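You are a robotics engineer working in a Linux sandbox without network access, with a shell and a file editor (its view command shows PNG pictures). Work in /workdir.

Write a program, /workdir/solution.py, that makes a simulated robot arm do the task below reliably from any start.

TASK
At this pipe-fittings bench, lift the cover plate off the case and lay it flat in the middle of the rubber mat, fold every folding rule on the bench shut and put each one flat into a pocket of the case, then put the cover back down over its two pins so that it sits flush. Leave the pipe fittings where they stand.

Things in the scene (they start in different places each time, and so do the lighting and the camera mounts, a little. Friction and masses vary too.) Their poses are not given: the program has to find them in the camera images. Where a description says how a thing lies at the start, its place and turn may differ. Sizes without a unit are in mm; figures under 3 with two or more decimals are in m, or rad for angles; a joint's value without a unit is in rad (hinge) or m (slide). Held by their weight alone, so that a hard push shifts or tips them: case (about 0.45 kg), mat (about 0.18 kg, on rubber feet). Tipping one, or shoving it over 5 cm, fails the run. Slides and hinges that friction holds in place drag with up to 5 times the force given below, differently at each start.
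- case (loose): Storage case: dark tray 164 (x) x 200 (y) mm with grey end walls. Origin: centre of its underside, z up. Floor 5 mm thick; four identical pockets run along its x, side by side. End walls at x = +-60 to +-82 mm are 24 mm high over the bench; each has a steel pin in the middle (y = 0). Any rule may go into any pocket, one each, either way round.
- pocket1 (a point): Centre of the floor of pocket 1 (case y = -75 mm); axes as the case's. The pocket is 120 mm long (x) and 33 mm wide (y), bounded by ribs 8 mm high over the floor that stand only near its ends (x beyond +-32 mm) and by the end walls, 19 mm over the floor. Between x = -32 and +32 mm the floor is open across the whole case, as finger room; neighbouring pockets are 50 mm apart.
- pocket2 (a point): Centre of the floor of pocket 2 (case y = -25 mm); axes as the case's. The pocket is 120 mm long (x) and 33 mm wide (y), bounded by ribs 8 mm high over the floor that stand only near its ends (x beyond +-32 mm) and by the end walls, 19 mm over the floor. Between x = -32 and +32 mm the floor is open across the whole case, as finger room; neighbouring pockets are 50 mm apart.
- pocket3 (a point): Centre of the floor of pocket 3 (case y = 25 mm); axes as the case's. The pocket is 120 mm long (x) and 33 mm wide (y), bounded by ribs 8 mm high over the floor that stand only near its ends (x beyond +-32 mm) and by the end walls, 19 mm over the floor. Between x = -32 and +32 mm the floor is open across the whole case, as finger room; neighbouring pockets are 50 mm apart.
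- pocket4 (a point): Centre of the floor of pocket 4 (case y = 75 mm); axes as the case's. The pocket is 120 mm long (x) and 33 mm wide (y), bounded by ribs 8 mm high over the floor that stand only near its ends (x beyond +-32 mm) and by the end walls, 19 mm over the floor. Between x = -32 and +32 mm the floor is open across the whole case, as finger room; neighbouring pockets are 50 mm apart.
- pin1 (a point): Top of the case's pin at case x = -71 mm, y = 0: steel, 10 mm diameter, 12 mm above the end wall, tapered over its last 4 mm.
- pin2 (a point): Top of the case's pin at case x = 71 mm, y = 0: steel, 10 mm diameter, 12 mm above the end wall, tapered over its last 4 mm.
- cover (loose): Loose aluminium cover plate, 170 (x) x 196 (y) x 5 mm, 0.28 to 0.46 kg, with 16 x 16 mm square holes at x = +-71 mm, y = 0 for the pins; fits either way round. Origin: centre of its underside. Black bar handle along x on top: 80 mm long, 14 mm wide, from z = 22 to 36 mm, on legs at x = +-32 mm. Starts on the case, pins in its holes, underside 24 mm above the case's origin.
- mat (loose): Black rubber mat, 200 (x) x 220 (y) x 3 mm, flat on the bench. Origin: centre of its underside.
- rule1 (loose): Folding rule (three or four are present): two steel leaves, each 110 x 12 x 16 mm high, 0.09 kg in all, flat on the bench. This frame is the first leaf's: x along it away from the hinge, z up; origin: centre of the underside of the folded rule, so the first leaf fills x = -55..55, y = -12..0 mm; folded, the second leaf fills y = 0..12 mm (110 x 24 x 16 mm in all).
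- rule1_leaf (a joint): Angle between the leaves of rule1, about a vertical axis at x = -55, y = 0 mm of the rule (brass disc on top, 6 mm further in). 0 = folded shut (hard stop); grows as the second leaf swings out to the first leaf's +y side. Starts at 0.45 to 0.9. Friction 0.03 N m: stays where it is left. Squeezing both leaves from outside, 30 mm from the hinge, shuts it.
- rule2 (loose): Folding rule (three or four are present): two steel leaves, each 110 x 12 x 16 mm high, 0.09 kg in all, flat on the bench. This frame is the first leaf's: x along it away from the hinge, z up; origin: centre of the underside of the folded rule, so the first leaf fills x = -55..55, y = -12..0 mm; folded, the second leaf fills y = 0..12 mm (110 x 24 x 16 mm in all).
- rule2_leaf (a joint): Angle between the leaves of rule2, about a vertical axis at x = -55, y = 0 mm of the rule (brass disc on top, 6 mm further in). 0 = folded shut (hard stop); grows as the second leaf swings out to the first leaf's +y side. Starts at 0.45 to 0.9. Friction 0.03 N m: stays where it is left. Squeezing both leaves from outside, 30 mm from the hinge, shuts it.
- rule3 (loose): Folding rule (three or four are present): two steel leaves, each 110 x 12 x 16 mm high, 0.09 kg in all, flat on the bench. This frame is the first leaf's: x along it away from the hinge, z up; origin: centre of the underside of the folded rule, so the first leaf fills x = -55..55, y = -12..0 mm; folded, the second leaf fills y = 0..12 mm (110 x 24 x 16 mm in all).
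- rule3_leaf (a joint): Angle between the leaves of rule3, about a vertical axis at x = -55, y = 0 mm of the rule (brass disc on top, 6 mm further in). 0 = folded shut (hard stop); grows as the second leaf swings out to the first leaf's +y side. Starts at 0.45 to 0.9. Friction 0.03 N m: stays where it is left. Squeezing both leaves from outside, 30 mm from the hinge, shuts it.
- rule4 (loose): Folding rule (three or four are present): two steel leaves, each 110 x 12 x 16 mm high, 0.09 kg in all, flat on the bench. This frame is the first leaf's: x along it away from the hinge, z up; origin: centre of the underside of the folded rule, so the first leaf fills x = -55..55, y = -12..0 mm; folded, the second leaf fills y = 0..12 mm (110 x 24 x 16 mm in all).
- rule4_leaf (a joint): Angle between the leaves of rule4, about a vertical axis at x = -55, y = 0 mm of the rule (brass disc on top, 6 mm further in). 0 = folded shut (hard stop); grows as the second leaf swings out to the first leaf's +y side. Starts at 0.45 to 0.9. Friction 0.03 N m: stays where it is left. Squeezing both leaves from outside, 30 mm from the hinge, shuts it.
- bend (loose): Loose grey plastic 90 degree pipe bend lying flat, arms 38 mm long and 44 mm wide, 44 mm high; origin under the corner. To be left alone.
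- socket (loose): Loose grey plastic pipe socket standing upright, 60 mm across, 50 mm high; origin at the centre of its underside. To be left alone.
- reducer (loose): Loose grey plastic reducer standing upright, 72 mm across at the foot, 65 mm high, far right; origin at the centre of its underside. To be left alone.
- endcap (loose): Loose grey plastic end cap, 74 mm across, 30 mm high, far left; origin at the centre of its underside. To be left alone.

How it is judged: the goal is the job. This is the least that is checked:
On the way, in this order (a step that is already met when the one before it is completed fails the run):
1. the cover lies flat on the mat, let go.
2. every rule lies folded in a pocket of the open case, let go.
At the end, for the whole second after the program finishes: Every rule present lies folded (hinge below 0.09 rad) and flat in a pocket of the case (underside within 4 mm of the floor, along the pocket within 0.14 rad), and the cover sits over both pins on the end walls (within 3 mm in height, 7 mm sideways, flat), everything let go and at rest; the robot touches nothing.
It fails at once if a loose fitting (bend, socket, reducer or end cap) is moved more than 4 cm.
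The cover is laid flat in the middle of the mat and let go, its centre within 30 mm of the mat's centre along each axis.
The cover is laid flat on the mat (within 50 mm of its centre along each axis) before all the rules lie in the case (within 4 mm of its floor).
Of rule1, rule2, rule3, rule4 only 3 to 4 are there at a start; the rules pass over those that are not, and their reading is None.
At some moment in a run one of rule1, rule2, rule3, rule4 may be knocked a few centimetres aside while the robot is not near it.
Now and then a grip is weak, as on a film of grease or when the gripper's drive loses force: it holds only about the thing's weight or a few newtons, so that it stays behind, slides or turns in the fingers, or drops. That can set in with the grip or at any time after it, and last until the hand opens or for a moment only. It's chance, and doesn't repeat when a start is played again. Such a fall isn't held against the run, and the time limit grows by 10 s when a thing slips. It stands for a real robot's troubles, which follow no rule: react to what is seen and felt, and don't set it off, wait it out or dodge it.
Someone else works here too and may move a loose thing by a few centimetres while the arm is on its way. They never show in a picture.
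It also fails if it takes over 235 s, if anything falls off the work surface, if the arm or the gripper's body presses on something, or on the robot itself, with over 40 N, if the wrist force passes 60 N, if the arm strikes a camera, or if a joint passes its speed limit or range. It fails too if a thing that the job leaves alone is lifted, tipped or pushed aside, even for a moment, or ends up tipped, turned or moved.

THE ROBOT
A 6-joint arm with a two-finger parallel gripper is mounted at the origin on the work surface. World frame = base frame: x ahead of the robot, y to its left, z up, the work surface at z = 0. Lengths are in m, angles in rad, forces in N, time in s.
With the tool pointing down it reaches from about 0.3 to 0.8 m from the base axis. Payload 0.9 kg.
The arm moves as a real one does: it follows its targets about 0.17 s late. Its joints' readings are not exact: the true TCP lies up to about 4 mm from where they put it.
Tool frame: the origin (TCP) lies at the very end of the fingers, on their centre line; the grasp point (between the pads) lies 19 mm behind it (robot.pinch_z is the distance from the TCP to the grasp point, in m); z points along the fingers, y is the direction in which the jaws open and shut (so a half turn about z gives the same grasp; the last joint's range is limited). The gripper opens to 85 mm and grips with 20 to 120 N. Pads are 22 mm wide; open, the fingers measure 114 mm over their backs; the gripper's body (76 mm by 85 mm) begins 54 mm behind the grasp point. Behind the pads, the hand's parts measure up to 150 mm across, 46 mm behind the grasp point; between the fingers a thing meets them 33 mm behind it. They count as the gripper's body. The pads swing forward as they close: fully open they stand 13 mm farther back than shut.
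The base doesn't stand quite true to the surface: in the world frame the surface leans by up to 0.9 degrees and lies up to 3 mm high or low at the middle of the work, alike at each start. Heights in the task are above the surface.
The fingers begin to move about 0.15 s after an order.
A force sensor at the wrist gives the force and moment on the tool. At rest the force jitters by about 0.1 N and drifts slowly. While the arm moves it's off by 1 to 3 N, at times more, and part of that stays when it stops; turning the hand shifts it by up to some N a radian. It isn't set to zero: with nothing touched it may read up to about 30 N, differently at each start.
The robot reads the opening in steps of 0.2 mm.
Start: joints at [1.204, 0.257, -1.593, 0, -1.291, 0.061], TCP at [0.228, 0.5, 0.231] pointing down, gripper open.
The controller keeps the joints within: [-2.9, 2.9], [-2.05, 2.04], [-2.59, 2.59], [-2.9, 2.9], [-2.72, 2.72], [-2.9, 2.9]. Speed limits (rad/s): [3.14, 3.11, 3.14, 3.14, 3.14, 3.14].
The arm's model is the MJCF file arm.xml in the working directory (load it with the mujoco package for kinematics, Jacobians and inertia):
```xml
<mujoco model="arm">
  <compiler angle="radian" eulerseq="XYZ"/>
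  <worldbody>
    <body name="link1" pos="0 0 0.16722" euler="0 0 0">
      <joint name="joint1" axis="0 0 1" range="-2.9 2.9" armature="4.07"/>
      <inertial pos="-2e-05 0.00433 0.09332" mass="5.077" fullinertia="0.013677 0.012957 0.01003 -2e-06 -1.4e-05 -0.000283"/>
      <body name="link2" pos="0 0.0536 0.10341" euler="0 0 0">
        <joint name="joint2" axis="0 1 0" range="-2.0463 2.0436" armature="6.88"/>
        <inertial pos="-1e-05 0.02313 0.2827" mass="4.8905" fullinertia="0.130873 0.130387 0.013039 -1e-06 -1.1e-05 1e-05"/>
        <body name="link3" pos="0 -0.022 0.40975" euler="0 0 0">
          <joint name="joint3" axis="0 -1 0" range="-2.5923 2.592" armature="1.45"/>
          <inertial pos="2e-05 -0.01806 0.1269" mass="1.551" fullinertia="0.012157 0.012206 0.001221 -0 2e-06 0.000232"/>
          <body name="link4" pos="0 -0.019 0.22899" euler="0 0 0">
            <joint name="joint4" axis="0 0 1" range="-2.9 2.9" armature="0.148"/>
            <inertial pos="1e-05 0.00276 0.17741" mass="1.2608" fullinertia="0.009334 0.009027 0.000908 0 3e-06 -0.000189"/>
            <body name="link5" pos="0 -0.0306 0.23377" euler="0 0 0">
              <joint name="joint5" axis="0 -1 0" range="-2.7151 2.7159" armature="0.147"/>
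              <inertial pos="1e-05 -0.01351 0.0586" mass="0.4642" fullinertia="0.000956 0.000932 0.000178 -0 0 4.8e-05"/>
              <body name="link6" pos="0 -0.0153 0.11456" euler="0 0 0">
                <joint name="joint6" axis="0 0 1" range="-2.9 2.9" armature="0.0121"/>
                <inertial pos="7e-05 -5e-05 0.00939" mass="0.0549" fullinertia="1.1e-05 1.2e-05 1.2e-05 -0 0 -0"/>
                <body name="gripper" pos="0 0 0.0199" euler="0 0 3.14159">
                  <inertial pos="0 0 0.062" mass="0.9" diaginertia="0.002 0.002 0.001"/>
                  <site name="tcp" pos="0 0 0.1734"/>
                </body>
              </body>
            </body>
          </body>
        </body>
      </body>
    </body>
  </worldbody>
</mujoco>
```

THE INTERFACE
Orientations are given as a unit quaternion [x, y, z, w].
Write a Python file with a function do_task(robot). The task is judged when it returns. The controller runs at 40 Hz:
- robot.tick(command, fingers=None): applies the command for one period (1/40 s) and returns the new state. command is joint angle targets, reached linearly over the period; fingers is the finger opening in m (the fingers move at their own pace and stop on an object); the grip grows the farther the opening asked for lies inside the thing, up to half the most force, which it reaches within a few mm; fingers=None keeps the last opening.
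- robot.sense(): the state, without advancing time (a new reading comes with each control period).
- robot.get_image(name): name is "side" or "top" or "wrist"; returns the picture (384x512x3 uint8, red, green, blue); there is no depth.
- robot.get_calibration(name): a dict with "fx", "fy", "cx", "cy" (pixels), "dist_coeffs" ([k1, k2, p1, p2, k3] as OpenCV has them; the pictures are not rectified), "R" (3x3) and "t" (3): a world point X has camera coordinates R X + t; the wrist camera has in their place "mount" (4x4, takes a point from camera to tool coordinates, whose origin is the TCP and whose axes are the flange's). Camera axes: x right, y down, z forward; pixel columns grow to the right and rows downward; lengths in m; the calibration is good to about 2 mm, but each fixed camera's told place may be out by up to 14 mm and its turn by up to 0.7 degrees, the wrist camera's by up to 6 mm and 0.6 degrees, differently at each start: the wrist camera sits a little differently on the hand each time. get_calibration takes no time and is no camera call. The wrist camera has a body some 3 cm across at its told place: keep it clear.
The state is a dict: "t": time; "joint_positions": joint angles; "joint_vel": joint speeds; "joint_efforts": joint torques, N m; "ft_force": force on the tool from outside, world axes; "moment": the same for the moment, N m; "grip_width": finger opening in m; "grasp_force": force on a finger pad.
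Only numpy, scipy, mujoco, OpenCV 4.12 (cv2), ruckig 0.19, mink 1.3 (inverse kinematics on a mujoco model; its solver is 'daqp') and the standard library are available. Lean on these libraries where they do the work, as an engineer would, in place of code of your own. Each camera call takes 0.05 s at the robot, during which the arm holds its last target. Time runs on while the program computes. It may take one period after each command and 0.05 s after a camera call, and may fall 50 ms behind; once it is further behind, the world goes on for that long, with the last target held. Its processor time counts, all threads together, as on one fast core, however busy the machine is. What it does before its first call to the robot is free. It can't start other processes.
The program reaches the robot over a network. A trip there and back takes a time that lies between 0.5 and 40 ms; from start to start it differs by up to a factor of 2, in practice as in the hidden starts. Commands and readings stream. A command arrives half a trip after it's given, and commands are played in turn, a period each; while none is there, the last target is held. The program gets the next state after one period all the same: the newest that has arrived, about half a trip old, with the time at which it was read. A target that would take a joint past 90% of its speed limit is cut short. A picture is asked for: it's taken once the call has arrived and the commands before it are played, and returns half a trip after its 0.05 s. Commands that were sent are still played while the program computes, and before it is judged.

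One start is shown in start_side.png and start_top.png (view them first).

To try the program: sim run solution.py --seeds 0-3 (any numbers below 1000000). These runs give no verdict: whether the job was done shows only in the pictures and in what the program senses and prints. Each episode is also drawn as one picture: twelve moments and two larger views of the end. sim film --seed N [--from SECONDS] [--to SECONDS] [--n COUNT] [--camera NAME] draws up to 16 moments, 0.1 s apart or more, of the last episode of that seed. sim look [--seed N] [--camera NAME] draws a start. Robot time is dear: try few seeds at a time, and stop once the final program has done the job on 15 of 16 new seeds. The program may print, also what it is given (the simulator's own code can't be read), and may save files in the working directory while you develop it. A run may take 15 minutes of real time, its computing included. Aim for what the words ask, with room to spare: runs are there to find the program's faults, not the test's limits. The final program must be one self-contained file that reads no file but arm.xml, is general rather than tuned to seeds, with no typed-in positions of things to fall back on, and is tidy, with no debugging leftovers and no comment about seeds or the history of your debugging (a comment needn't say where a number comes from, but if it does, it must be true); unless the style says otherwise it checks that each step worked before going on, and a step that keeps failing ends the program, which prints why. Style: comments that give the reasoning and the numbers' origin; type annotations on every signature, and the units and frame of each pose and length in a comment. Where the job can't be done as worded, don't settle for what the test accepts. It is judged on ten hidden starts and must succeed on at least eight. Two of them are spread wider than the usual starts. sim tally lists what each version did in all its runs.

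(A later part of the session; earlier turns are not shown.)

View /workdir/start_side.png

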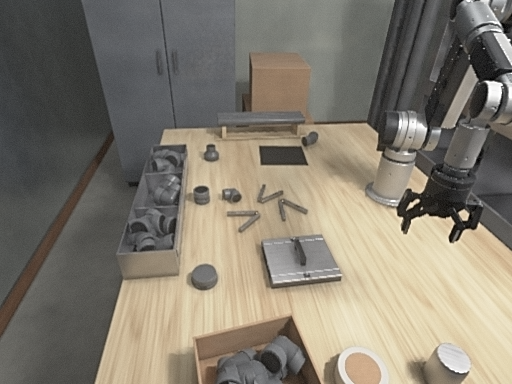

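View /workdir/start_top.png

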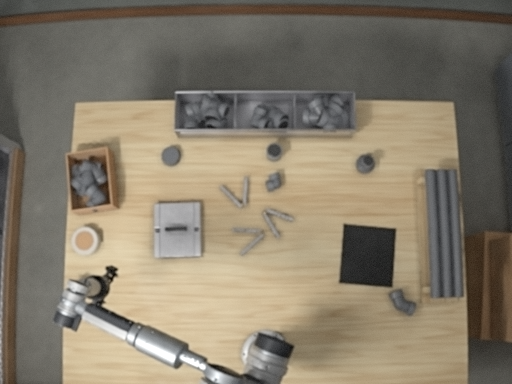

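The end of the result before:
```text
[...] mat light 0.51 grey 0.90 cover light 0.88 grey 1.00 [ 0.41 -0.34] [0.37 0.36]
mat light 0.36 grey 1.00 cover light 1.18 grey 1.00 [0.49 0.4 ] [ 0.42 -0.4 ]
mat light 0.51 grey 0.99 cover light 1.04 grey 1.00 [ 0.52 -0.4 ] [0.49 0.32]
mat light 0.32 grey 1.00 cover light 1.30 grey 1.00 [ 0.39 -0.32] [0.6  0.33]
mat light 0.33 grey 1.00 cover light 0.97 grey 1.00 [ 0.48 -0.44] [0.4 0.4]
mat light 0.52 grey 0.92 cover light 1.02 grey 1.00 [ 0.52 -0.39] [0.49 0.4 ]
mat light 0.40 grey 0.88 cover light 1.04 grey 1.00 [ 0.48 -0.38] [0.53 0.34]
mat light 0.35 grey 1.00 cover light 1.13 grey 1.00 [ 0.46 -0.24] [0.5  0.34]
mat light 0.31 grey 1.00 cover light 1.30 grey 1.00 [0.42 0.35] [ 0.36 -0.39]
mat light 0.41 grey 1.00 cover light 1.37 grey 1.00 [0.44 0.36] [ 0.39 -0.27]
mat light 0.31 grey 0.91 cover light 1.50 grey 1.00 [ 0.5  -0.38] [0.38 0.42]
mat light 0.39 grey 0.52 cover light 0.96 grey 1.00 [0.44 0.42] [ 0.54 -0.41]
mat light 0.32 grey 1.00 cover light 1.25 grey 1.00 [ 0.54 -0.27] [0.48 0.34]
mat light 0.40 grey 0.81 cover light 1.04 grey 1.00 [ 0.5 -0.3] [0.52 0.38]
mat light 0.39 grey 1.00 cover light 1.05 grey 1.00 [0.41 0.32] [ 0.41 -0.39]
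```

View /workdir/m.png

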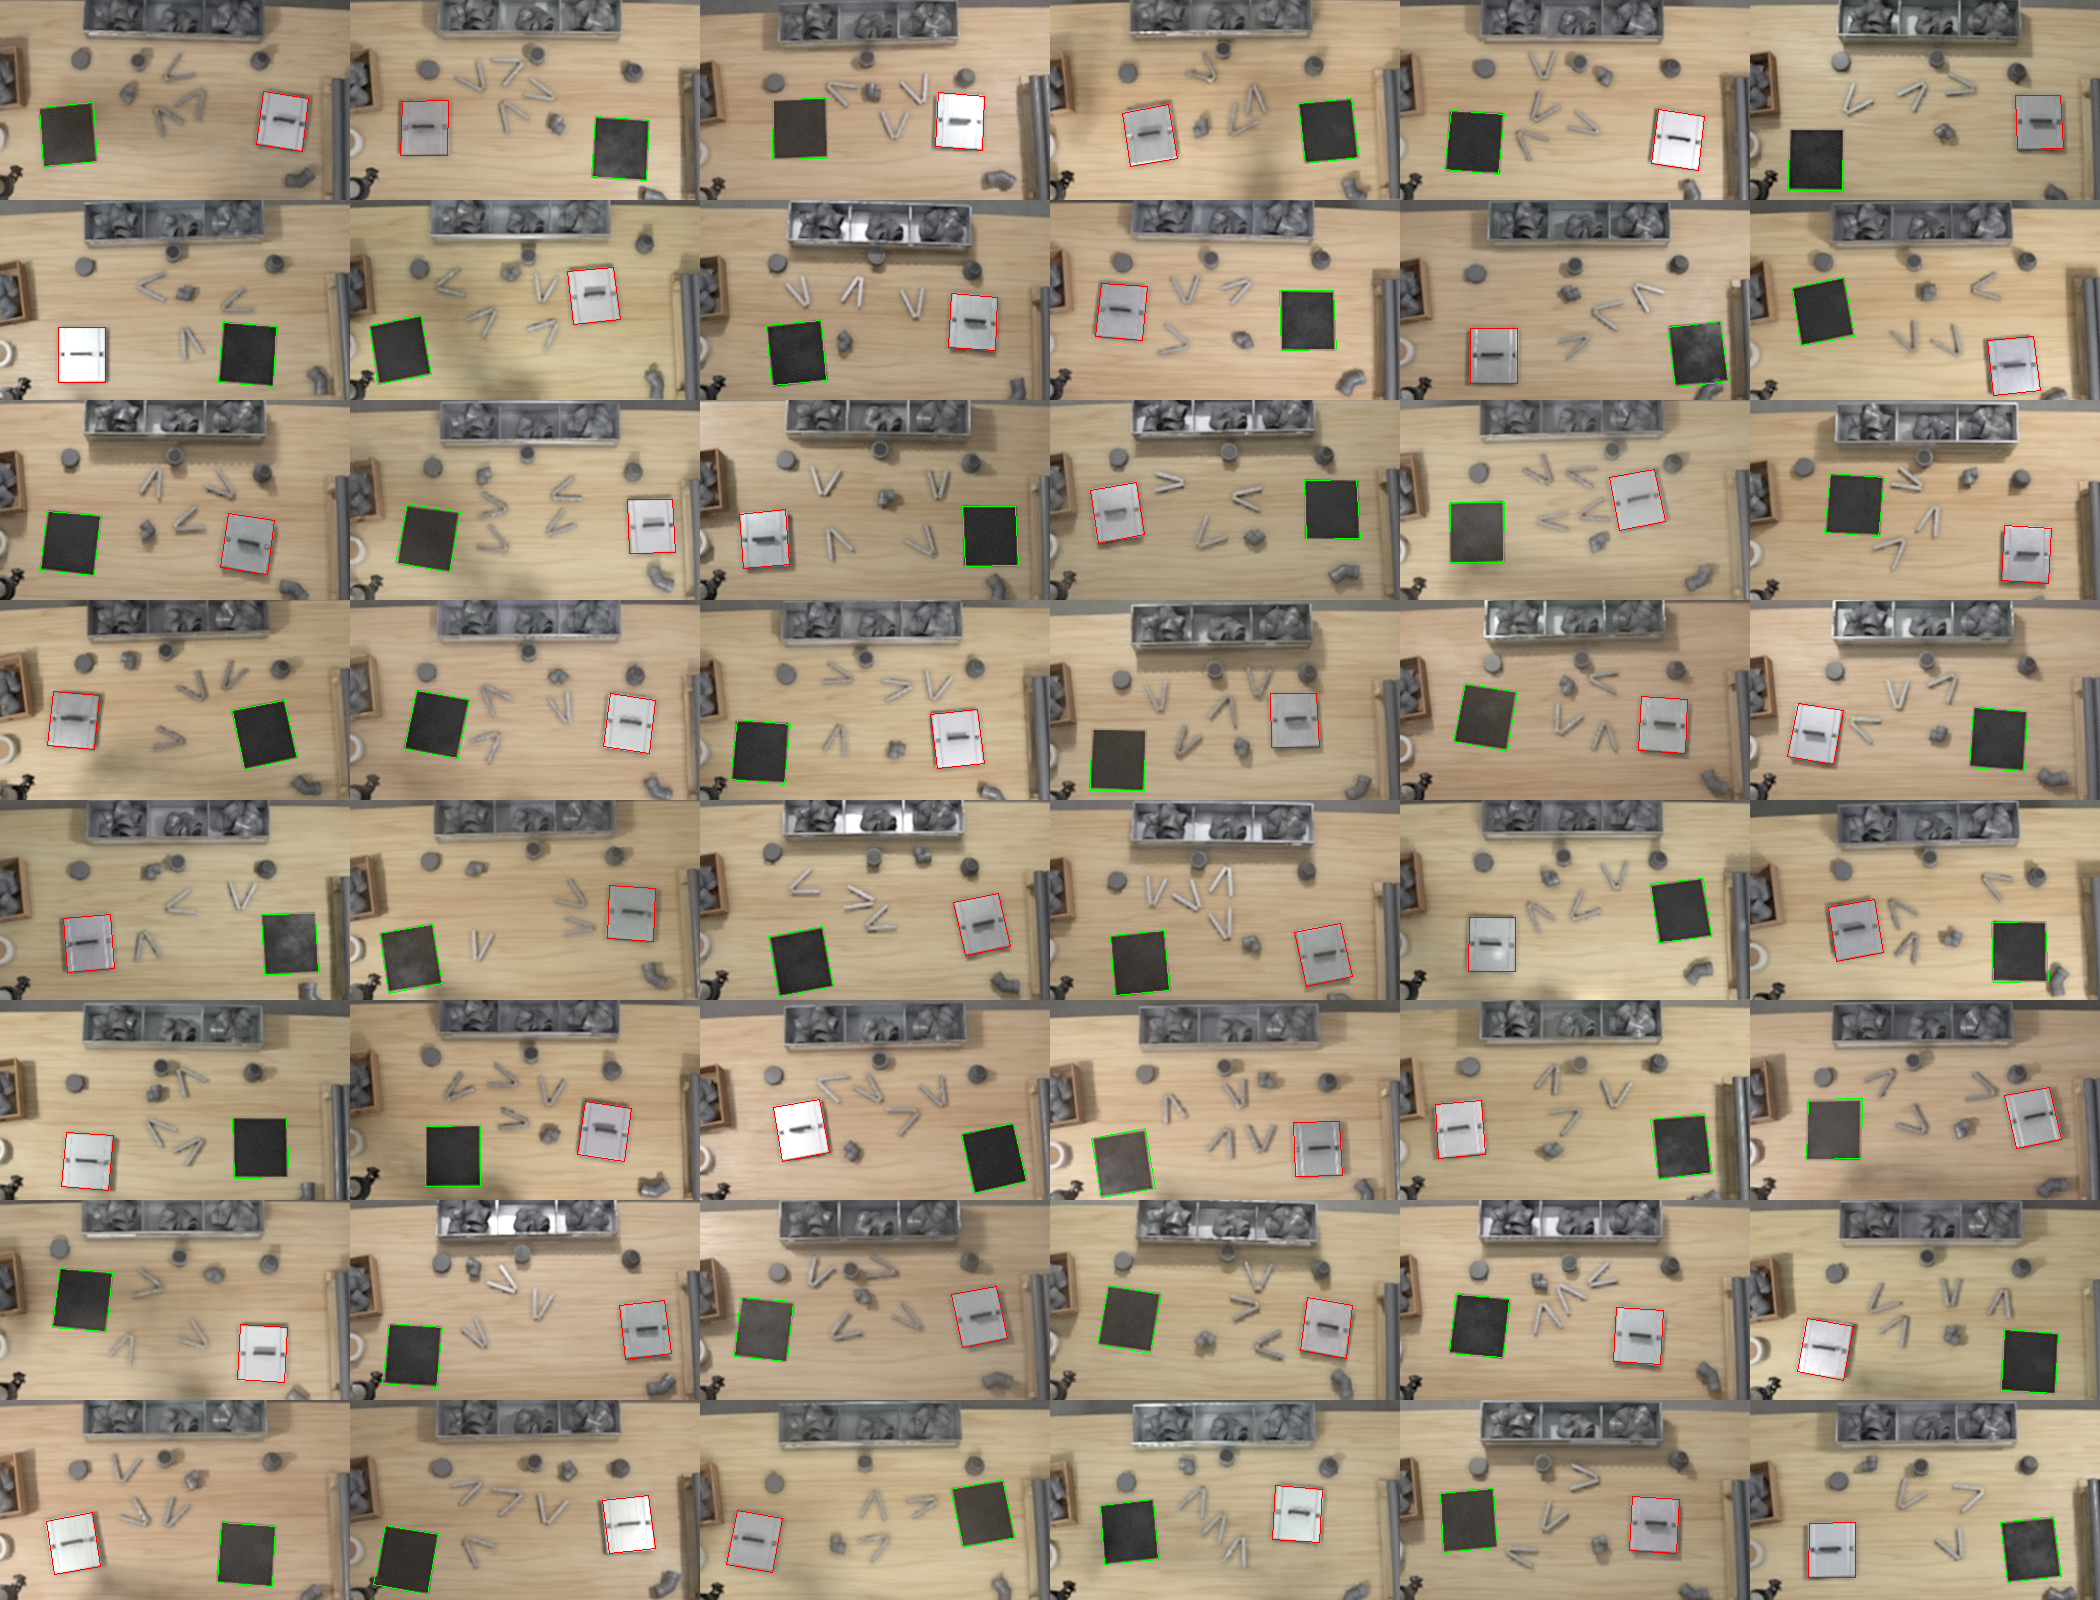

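```bash
cd /workdir; grep -n "^def \|^class \|    def " solution.py; sed -n '/^    def put_cover/,$p' solution.py
```

```text
57:class TaskFailed(Exception):
61:class Dropped(Exception):
68:def transform(step: Sequence[float]) -> Array:
76:def flat_pose(x: float, y: float, z: float, yaw: float = 0.0) -> Array:
81:def tool_pose(goal: Array) -> Array:
86:def apply(pose: Array, points: Any) -> Array:
91:def yaw_of(pose: Array) -> float:
96:def tilt_of(pose: Array) -> float:
101:def levelled(pose: Array) -> Array:
106:def gap(first: Array, second: Array) -> float:
111:def half_turn_wrap(angle: float) -> float:
116:def corners(half: Sequence[float], z: float, x: float = 0.0, y: float = 0.0) -> Array:
122:def box(half: Sequence[float], height: float) -> Array:
127:def edge(start: Array, end: Array, spacing: float = 0.004) -> Array:
134:def outline(polygon: Array, spacing: float = 0.004) -> Array:
143:def kinds_of(samples: Array) -> Array:
150:def leaf_pose(side: int, angle: float) -> Array:
155:def leaf_top(side: int) -> Array:
162:def leaf_marks(side: int, is_open: bool) -> tuple[Array, Array]:
177:class Rule:
181:    def leaves(self) -> list[Array]:
185:    def width_at(self, distance: float) -> float:
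198:class Slab:
222:class View:
225:    def __init__(self, image: Array, lens: dict[str, Any], camera: Array) -> None:
238:    def project(self, points: Array) -> Array:
250:    def hide(self, solid: Array) -> None:
257:    def shows(self, pixels: Array) -> Array:
261:    def find_edges(self, samples: Array, kinds: Array, reach: float) -> tuple[Array, ...]:
289:class Plan:
292:    def __init__(self, views: Iterable[View], centre: Sequence[float], half: Sequence[float],
315:    def shiny(self) -> Array:
319:    def inside(self, polygon: Array, margin: float = 0.0) -> Array:
326:    def dull(self) -> Array:
330:    def slim(self) -> Array:
338:    def match_slab(self, slab: Slab, evidence: Array, yaws: Array) -> Array:
359:    def match_rules(self, evidence: Array) -> list[Rule]:
404:def fit_edges(views: Sequence[View], model: Callable[[Array, View], Array], kinds: Array,
413:    def misses(params: Array, matches: list[tuple[Array, ...]]) -> list[Array]:
417:    def residuals(scaled: Array, matches: list[tuple[Array, ...]], reach: float) -> Array:
444:def fit_slab(view: View, slab: Slab, guess: Array, spread: Array) -> Array | None:
451:def rough_slab(view: View, slab: Slab, guess: Array) -> Array:
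459:def find_slab(view: View, slab: Slab, guess: Array) -> Array | None:
464:def fit_rule(view: View, guess: Rule, spread: Array, tracking: bool = False) -> Rule | None:
472:    def model(params: Array, _: View) -> Array:
485:def pad_retreat(opening: float) -> float:
490:class Arm:
493:    def __init__(self, robot: Any) -> None:
509:    def tool(self) -> Array:
514:    def tick(self) -> None:
523:    def wait(self, duration: float) -> None:
528:    def step(self, goal: Array) -> None:
545:    def check_grip(self) -> None:
550:    def move(self, *goals: Sequence[float], speed: float = 0.5) -> None:
576:    def above(self, z: float) -> Array:
580:    def travel(self, goal: Array, height: float, speed: float = 0.5) -> None:
586:    def settle(self) -> None:
598:    def lower(self, z: float, speed: float = CREEP) -> bool:
613:    def fingers(self, opening: float) -> float:
624:    def grip(self, width: float) -> bool:
633:    def release(self, opening: float) -> None:
638:    def aim(self, point: Sequence[float], yaw: float) -> Array:
646:    def look(self) -> View:
668:def outward_goal(pose: Array, ahead: float, z: float) -> Array:
680:def peering_goal(slab: Slab, pose: Array, z: float) -> Array:
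685:def goal_for(target: Array, held: Array, yaw: float) -> Array:
692:def sag(held: Array, half: Sequence[float]) -> float:
697:class Job:
700:    def __init__(self, robot: Any) -> None:
707:    def run(self) -> None:
715:    def bench_height(self) -> float:
721:    def overview(self) -> tuple[Array, Array]:
735:    def locate(self, slab: Slab, guess: Array) -> Array:
753:    def calibrate(self) -> None:
765:    def calibrate_by_turning(self) -> bool:
778:        def shifted(params: Array) -> Array:
782:        def model(params: Array, view: View) -> Array:
795:    def calibrate_by_touch(self) -> bool:
811:    def move_cover(self, onto: Slab) -> None:
828:    def cover_is_on(self, onto: Slab) -> bool:
844:    def pick_cover(self) -> Array | None:
862:    def centred(self, pose: Array) -> Array:
871:    def put_cover(self, held: Array, onto: Slab) -> None:
898:    def sight_past_cover(self, slab: Slab, held: Array, height: float) -> tuple[Array, Array]:
932:    def pack_rules(self) -> None:
947:    def survey(self) -> list[Rule]:
958:    def pack(self, guess: Rule) -> bool:
984:    def on_case(self, pose: Array, margin: float) -> bool:
989:    def pocket_of(self, rule: Rule) -> float | None:
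1000:    def sight_rule(self, guess: Rule) -> tuple[Rule, Array] | None:
1027:    def nearest_rule(self, view: View, plan: Plan, guess: Rule) -> Rule | None:
1037:    def rule_evidence(self, plan: Plan) -> Array:
1052:    def choose_grasp(self, rule: Rule, obstacles: Array) -> tuple[float, float, float]:
1067:    def handle_rule(self, rule: Rule, obstacles: Array) -> Rule | None:
1076:        def grasp_goal(rule: Rule) -> Array:
1108:    def put_rule(self, held: Array) -> Rule:
1152:    def let_go_of_rule(self, held: Array) -> Rule:
1162:def do_task(robot: Any) -> None:
    def put_cover(self, held: Array, onto: Slab) -> None:
        """Carry the cover (held: its pose in the tool frame) over and let it go on its target."""
        arm = self.arm
        height = self.bench_height() + CARRY_HEIGHT + held[2, 3] + sag(held, COVER_HALF)
        arm.move(arm.above(arm.goal[2] + 0.014), speed=0.04)  # gently off the 12 mm pins
        goal = peering_goal(onto, self.mat if onto is MAT else self.case, height)
        # Swing round close to the base, where a fall would land on the bare bench.
        route = [arm.above(height)]
        for share in (0.25, 0.75):
            x, y, _, yaw = arm.goal + share * (goal - arm.goal)
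            if abs(goal[1] - arm.goal[1]) > 0.3:
                route.append((min(x, 0.32), y, height, yaw))
        arm.move(*route, goal, speed=0.4)

        for tries_left in (2, 1, 0):
            base, held = self.sight_past_cover(onto, held, height)
            seat = goal_for(base @ flat_pose(0, 0, onto.top), held, arm.goal[3])
            # Creep from 4 mm above the pins; over the mat that is a margin for a wrong height.
            start = seat + (0, 0, PIN_TOP - WALL_TOP + sag(held, COVER_HALF) + 0.004, 0)
            arm.travel(start, min(height, start[2] + 0.015), 0.2)
            arm.lower(seat[2] - 0.004)
            if arm.goal[2] < seat[2] + sag(held, COVER_HALF) + 0.003 or not tries_left:
                break
            print("The cover touched down too early.")
        self.cover = arm.tool() @ held
        arm.release(0.045)

    def sight_past_cover(self, slab: Slab, held: Array, height: float) -> tuple[Array, Array]:
        """Pose of the mat or the case, and of the held cover in the tool frame.

        The cover leaves only a strip at the top of the picture free. The hand, at a height
        (m, world), shifts until the slab's far end lies in that strip.
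        """
        arm = self.arm
        guess = self.mat if slab is MAT else self.case
        for _ in range(9):
            arm.travel(peering_goal(slab, guess, height), height, 0.3)
            view = arm.look()
            tool = arm.tool()
            cover = fit_slab(view, COVER, tool @ held, LYING_ANYHOW)
            if cover is None:  # it has slid or turned further than the fit reaches
                cover = find_slab(view, COVER, tool @ held)
            if cover is not None:
                held = np.linalg.inv(tool) @ cover
            view.hide(apply(tool @ held, box(np.add(COVER_HALF, 0.001), COVER_TOP)))
            rough = rough_slab(view, slab, guess)
            pose = fit_slab(view, slab, rough, slab.spread)
            if pose is None:  # the end is not in the strip; the rough match shows which way it is
                guess = rough
            elif gap(pose, guess) > 0.012:
                guess = pose
            else:
                if slab is MAT:
                    self.mat = pose
                else:
                    self.case = pose
                return pose, held
        raise TaskFailed(f"cannot see the {slab.name} past the cover")

    # --- the rules

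    def pack_rules(self) -> None:
        """Pack rules until the case is full or the bench shows no more of them."""
        expected = FEWEST_RULES
        for _ in range(4):
            packed_before, rules_met = len(self.filled), 0
            # Nearest the case first, so that none is carried over another.
            for guess in sorted(self.survey(), key=lambda rule: gap(rule.pose, self.case)):
                rules_met += self.pack(guess)
                if len(self.filled) == len(POCKET_YS):
                    return
            expected = max(expected, len(self.filled) + (len(self.filled) < packed_before + rules_met))
            if not rules_met and len(self.filled) >= expected:
                return
        raise TaskFailed(f"only {len(self.filled)} rules could be packed")

    def survey(self) -> list[Rule]:
        """Rules on the bench, from three overlapping pictures of all that the arm can reach."""
        arm, views = self.arm, []
        arm.opening = FULL_OPENING
        for y in np.sign(arm.goal[1]) * np.array([0.24, 0.0, -0.24]):
            arm.travel(np.array([0.66 - 0.15 * abs(y), y, 0.32, 0.0]), 0.12, 0.6)
            views.append(arm.look())
        plan = Plan(views, (0.53, 0.0), (0.28, 0.5), self.bench_height() + RULE_TOP, 0.0035)
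        on_case = plan.inside(apply(self.case, corners(CASE_HALF, 0.0)), 0.01)
        return plan.match_rules(self.rule_evidence(plan) * ~on_case)

    def pack(self, guess: Rule) -> bool:
        """Look at a rule and do the next thing it needs, until it lies in a pocket.

        A rule that gets lost or is boxed in is left to the next survey. Returns whether
        there was a rule at all.
        """
        for looks in range(9):
            sighting = self.sight_rule(guess)
            if sighting is None:
                return looks > 0
            rule, obstacles = sighting
            pocket = self.pocket_of(rule)
            if pocket is not None:
                self.filled.add(pocket)
                return True
            try:
                guess = self.handle_rule(rule, obstacles)
            except Dropped:
                print("A rule slipped out of the fingers.")
                lost_at = self.arm.lost_at
                guess = Rule(flat_pose(*lost_at[:2, 3], self.bench_height(), yaw_of(lost_at)), 0.0)
                self.arm.release(0.036)
            if guess is None:
                return True
        raise TaskFailed("a rule keeps failing to go into a pocket")

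    def on_case(self, pose: Array, margin: float) -> bool:
        """Whether a pose's origin lies over the case or within margin (m) of it."""
        local = apply(np.linalg.inv(self.case), pose[:3, 3])
        return bool((abs(local[:2]) < np.add(CASE_HALF, margin)).all())

    def pocket_of(self, rule: Rule) -> float | None:
        """y (m, case frame) of the pocket that a rule lies in, folded and flat, or None."""
        tops = apply(np.linalg.inv(self.case), np.vstack(rule.leaves()))
        # Between the ribs and walls there is only the floor to lie on; a rib is 8 mm higher.
        if abs(tops[:, 2].mean() - FLOOR_TOP - RULE_TOP) > 0.005 or rule.angle > 0.06:
            return None
        for y in POCKET_YS:
            if (abs(tops[:, :2] - (0, y)) < np.add(POCKET_HALF, 0.002)).all():
                return y
        return None

    def sight_rule(self, guess: Rule) -> tuple[Rule, Array] | None:
        """The unpacked rule nearest a guess, and points (n, 3; m, world) on the things round it."""
        arm = self.arm
        height = 0.11  # m over the rule
        while height < 0.2:
            point = guess.pose[:3, 3] + (0, 0, height)
            point[:2] *= np.clip(np.hypot(*point[:2]), *REACH) / np.hypot(*point[:2])
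            arm.travel(arm.aim(point, yaw_of(guess.pose)), self.bench_height() + 0.09)
            view = arm.look()
            if self.on_case(guess.pose, 0.06):
                found = find_slab(view, CASE, self.case)
                self.case = self.case if found is None else found
            plan = Plan([view], guess.pose[:2, 3], (0.17, 0.17), guess.pose[2, 3] + RULE_TOP, 0.002)
            rule = self.nearest_rule(view, plan, guess)
            if rule is None:  # step back for a wider view
                height += 0.04
                arm.opening = FULL_OPENING
            elif gap(rule.pose, guess.pose) > 0.035:  # centre it, to see all round it
                guess, height = rule, height + 0.005
            else:
                taken = plan.grey > 0.5
                for leaf in rule.leaves():
                    taken &= ~plan.inside(leaf, 0.004)
                taken = cv2.morphologyEx(taken.astype(np.uint8), cv2.MORPH_OPEN, np.ones((3, 3)))
                return rule, plan.points[taken > 0]
        return None

    def nearest_rule(self, view: View, plan: Plan, guess: Rule) -> Rule | None:
        """The unpacked rule in a view that is nearest a guess, fitted exactly, or None."""
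        matches = plan.match_rules(self.rule_evidence(plan))
        for start in sorted(matches, key=lambda rule: gap(rule.pose, guess.pose)) + [guess]:
            # It may lean on something by its end; it is too narrow for a roll to be measured.
            rule = fit_rule(view, start, LYING_ANYHOW * (1, 1, 1, 0.2, 1, 1))
            if rule is not None and self.pocket_of(rule) not in self.filled:
                return rule
        return None

    def rule_evidence(self, plan: Plan) -> Array:
        """How much each cell of a plan looks like an unpacked rule (0...1)."""
        evidence = plan.slim()
        evidence[plan.inside(apply(self.mat, corners(MAT_HALF, 0.0)), 0.003)] = 0
        case = plan.inside(apply(self.case, corners(CASE_HALF, 0.0)), 0.003) & plan.seen
        floor = plan.inside(apply(self.case, corners((POCKET_HALF[0], CASE_HALF[1]), 0.0))) & case
        # All is neutral on the case, but steel is brighter than the floor or wall round it.
        for part in (floor, case & ~floor):
            if part.any():
                ratio = plan.light[part] / np.percentile(plan.light[part], 40)
                evidence[part] = plan.grey[part] * np.clip((ratio - 1.1) / 0.3, 0, 1)
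        for y in self.filled:
            evidence[plan.inside(apply(self.case, corners(POCKET_HALF, 0.0, 0.0, y)), 0.004)] = 0
        return evidence

    def choose_grasp(self, rule: Rule, obstacles: Array) -> tuple[float, float, float]:
        """Distance from the hinge, opening, and the room that leaves round the fingers (all m)."""
        # A nearly shut rule is lifted close to its middle, where the pocket has finger room.
        distances = (0.055, 0.047, 0.063) if rule.angle < 0.2 else (0.030, 0.022, 0.014, 0.038)
        local = apply(np.linalg.inv(levelled(rule.pose)), obstacles)[:, :2] + (LEAF_LENGTH / 2, 0)
        options = []
        for play in (0.014, 0.008):  # m of opening beyond the rule's width
            for distance in distances:
                opening = rule.width_at(distance + PAD_HALF) + play
                outside = abs(local - (distance, 0)) - (PAD_HALF, opening / 2 + FINGER_THICKNESS)
                room = np.linalg.norm(np.maximum(outside, 0), axis=1).min(initial=0.012)
                if opening <= FULL_OPENING or distance == min(distances):
                    options.append((distance, min(opening, FULL_OPENING), room))
        return max(options, key=lambda option: option[2])

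    def handle_rule(self, rule: Rule, obstacles: Array) -> Rule | None:
        """Fold a rule, or carry it to a pocket if it is folded; return where it should be now."""
        arm = self.arm
        on_case = self.on_case(rule.pose, 0.01)
        distance, opening, room = self.choose_grasp(rule, obstacles[:0] if on_case else obstacles)
        if room < 0.003:
            print("There is no room for the fingers beside a rule.")
            return None

        def grasp_goal(rule: Rule) -> Array:
            """Shut fingertips 4 mm over the underside: they then hold 12 of its 16 mm."""
            point = apply(rule.pose, (distance - LEAF_LENGTH / 2, 0, 0.004))
            return arm.aim(point, yaw_of(rule.pose))

        arm.opening = opening
        hover = grasp_goal(rule)
        top = max(leaf[:, 2].max() for leaf in rule.leaves())
        top = max(top, self.case[2, 3] + PIN_TOP) if on_case else top
        hover[2] = top + 0.007 - pad_retreat(opening)
        arm.travel(hover, hover[2] + 0.055, 0.35)
        close_up = fit_rule(arm.look(), rule, LYING_FLAT * (1, 1, 0.4, 1, 1, 1), tracking=True)
        if close_up is None or gap(close_up.pose, rule.pose) > 0.005:
            return rule
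        rule, goal = close_up, grasp_goal(close_up)
        arm.move(np.r_[goal[:2], hover[2], goal[3]])
        if arm.lower(goal[2], 0.015):
            if arm.goal[2] > goal[2] + 0.007:  # on top of something, not beside the rule
                return rule
            arm.move(arm.above(arm.goal[2] + 0.002))
        if rule.angle >= 0.2:
            # Only just past shut, lest the pads, swinging forward, press it on the bench.
            arm.fingers(2 * LEAF_WIDTH - 0.0015)
            arm.release(0.038)
            return Rule(rule.pose, 0.0)
        if not arm.grip(2 * LEAF_WIDTH):
            arm.release(opening)
            return rule
        if not on_case:
            self.clear_spot = levelled(rule.pose)
        return self.put_rule(self.centred(rule.pose))

    def put_rule(self, held: Array) -> Rule:
        """Lay a rule (held: its pose in the tool frame) in a free pocket; return where it is."""
        arm = self.arm
        half = (LEAF_LENGTH / 2, LEAF_WIDTH)
        y = next(y for y in POCKET_YS if y not in self.filled)
        in_pocket = flat_pose(0, y, FLOOR_TOP)
        height = self.bench_height() + CARRY_HEIGHT + held[2, 3] + sag(held, half)
        hover = height - CARRY_HEIGHT + PIN_TOP + 0.018
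        for attempt in range(4):
            pocket = self.case @ in_pocket
            goal = arm.aim(np.r_[pocket[:2, 3], hover], yaw_of(pocket))
            arm.travel(goal, hover if attempt else height, 0.4)
            view = arm.look()
            tool = arm.tool()
            # The pads keep it centred and square; it can only slide or pitch between them.
            spread = LYING_ANYHOW * (1, 0.1, 0.3, 0.1, 0.5, 0.1)
            rule = fit_rule(view, Rule(tool @ held, 0.0), spread, tracking=True)
            if rule is None:
                break
            held = np.linalg.inv(tool) @ rule.pose
            if sag(held, half) > 0.007 or abs(held[0, 3]) > 0.016:  # the pads would meet the ribs
                break
            view.hide(apply(rule.pose, box(np.add(half, 0.002), RULE_TOP)))
            case = find_slab(view, CASE, self.case)
            if case is None:
                hover += 0.04
                continue
            moved, self.case = gap(case, self.case), case
            if moved > 0.012:
                continue
            seat = goal_for(self.case @ in_pocket, held, arm.goal[3])
            start = seat + (0, 0, WALL_TOP - FLOOR_TOP + sag(held, half) + 0.003, 0)
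            arm.travel(start, min(hover, start[2] + 0.025), 0.25)
            arm.lower(seat[2] - 0.002)
            if arm.goal[2] < seat[2] + sag(held, half) + 0.004:  # half a rib's height
                return self.let_go_of_rule(held)
            print("A rule touched down above the pocket's floor.")
        print("A rule goes back on the bench for a new grip.")
        # It may hang by half its length, so the hand creeps down from there.
        spot = arm.aim(self.clear_spot[:3, 3] + (0, 0, 0.06), yaw_of(self.clear_spot))
        arm.travel(spot, height + 0.035, 0.3)
        arm.lower(self.clear_spot[2, 3] + 0.002, 0.015)
        return self.let_go_of_rule(held)

    def let_go_of_rule(self, held: Array) -> Rule:
        """Release a rule (held: its pose in the tool frame) and return where it should lie."""
        arm = self.arm
        rule = Rule(levelled(arm.tool() @ held), 0.0)
        arm.release(0.032)  # 4 mm a side leaves the fingers 7 mm from the next pocket's rule
        arm.move(arm.above(arm.goal[2] + 0.016), speed=0.06)
        arm.opening = 0.05
        return rule


def do_task(robot: Any) -> None:
    """Do the whole job; if a step keeps failing, stop and print why."""
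    try:
        job = Job(robot)
        job.run()
        print(f"Done: {len(job.filled)} rules are packed and the cover is back on.")
    except TaskFailed as failure:
        print(f"Stopped: {failure}.")
```

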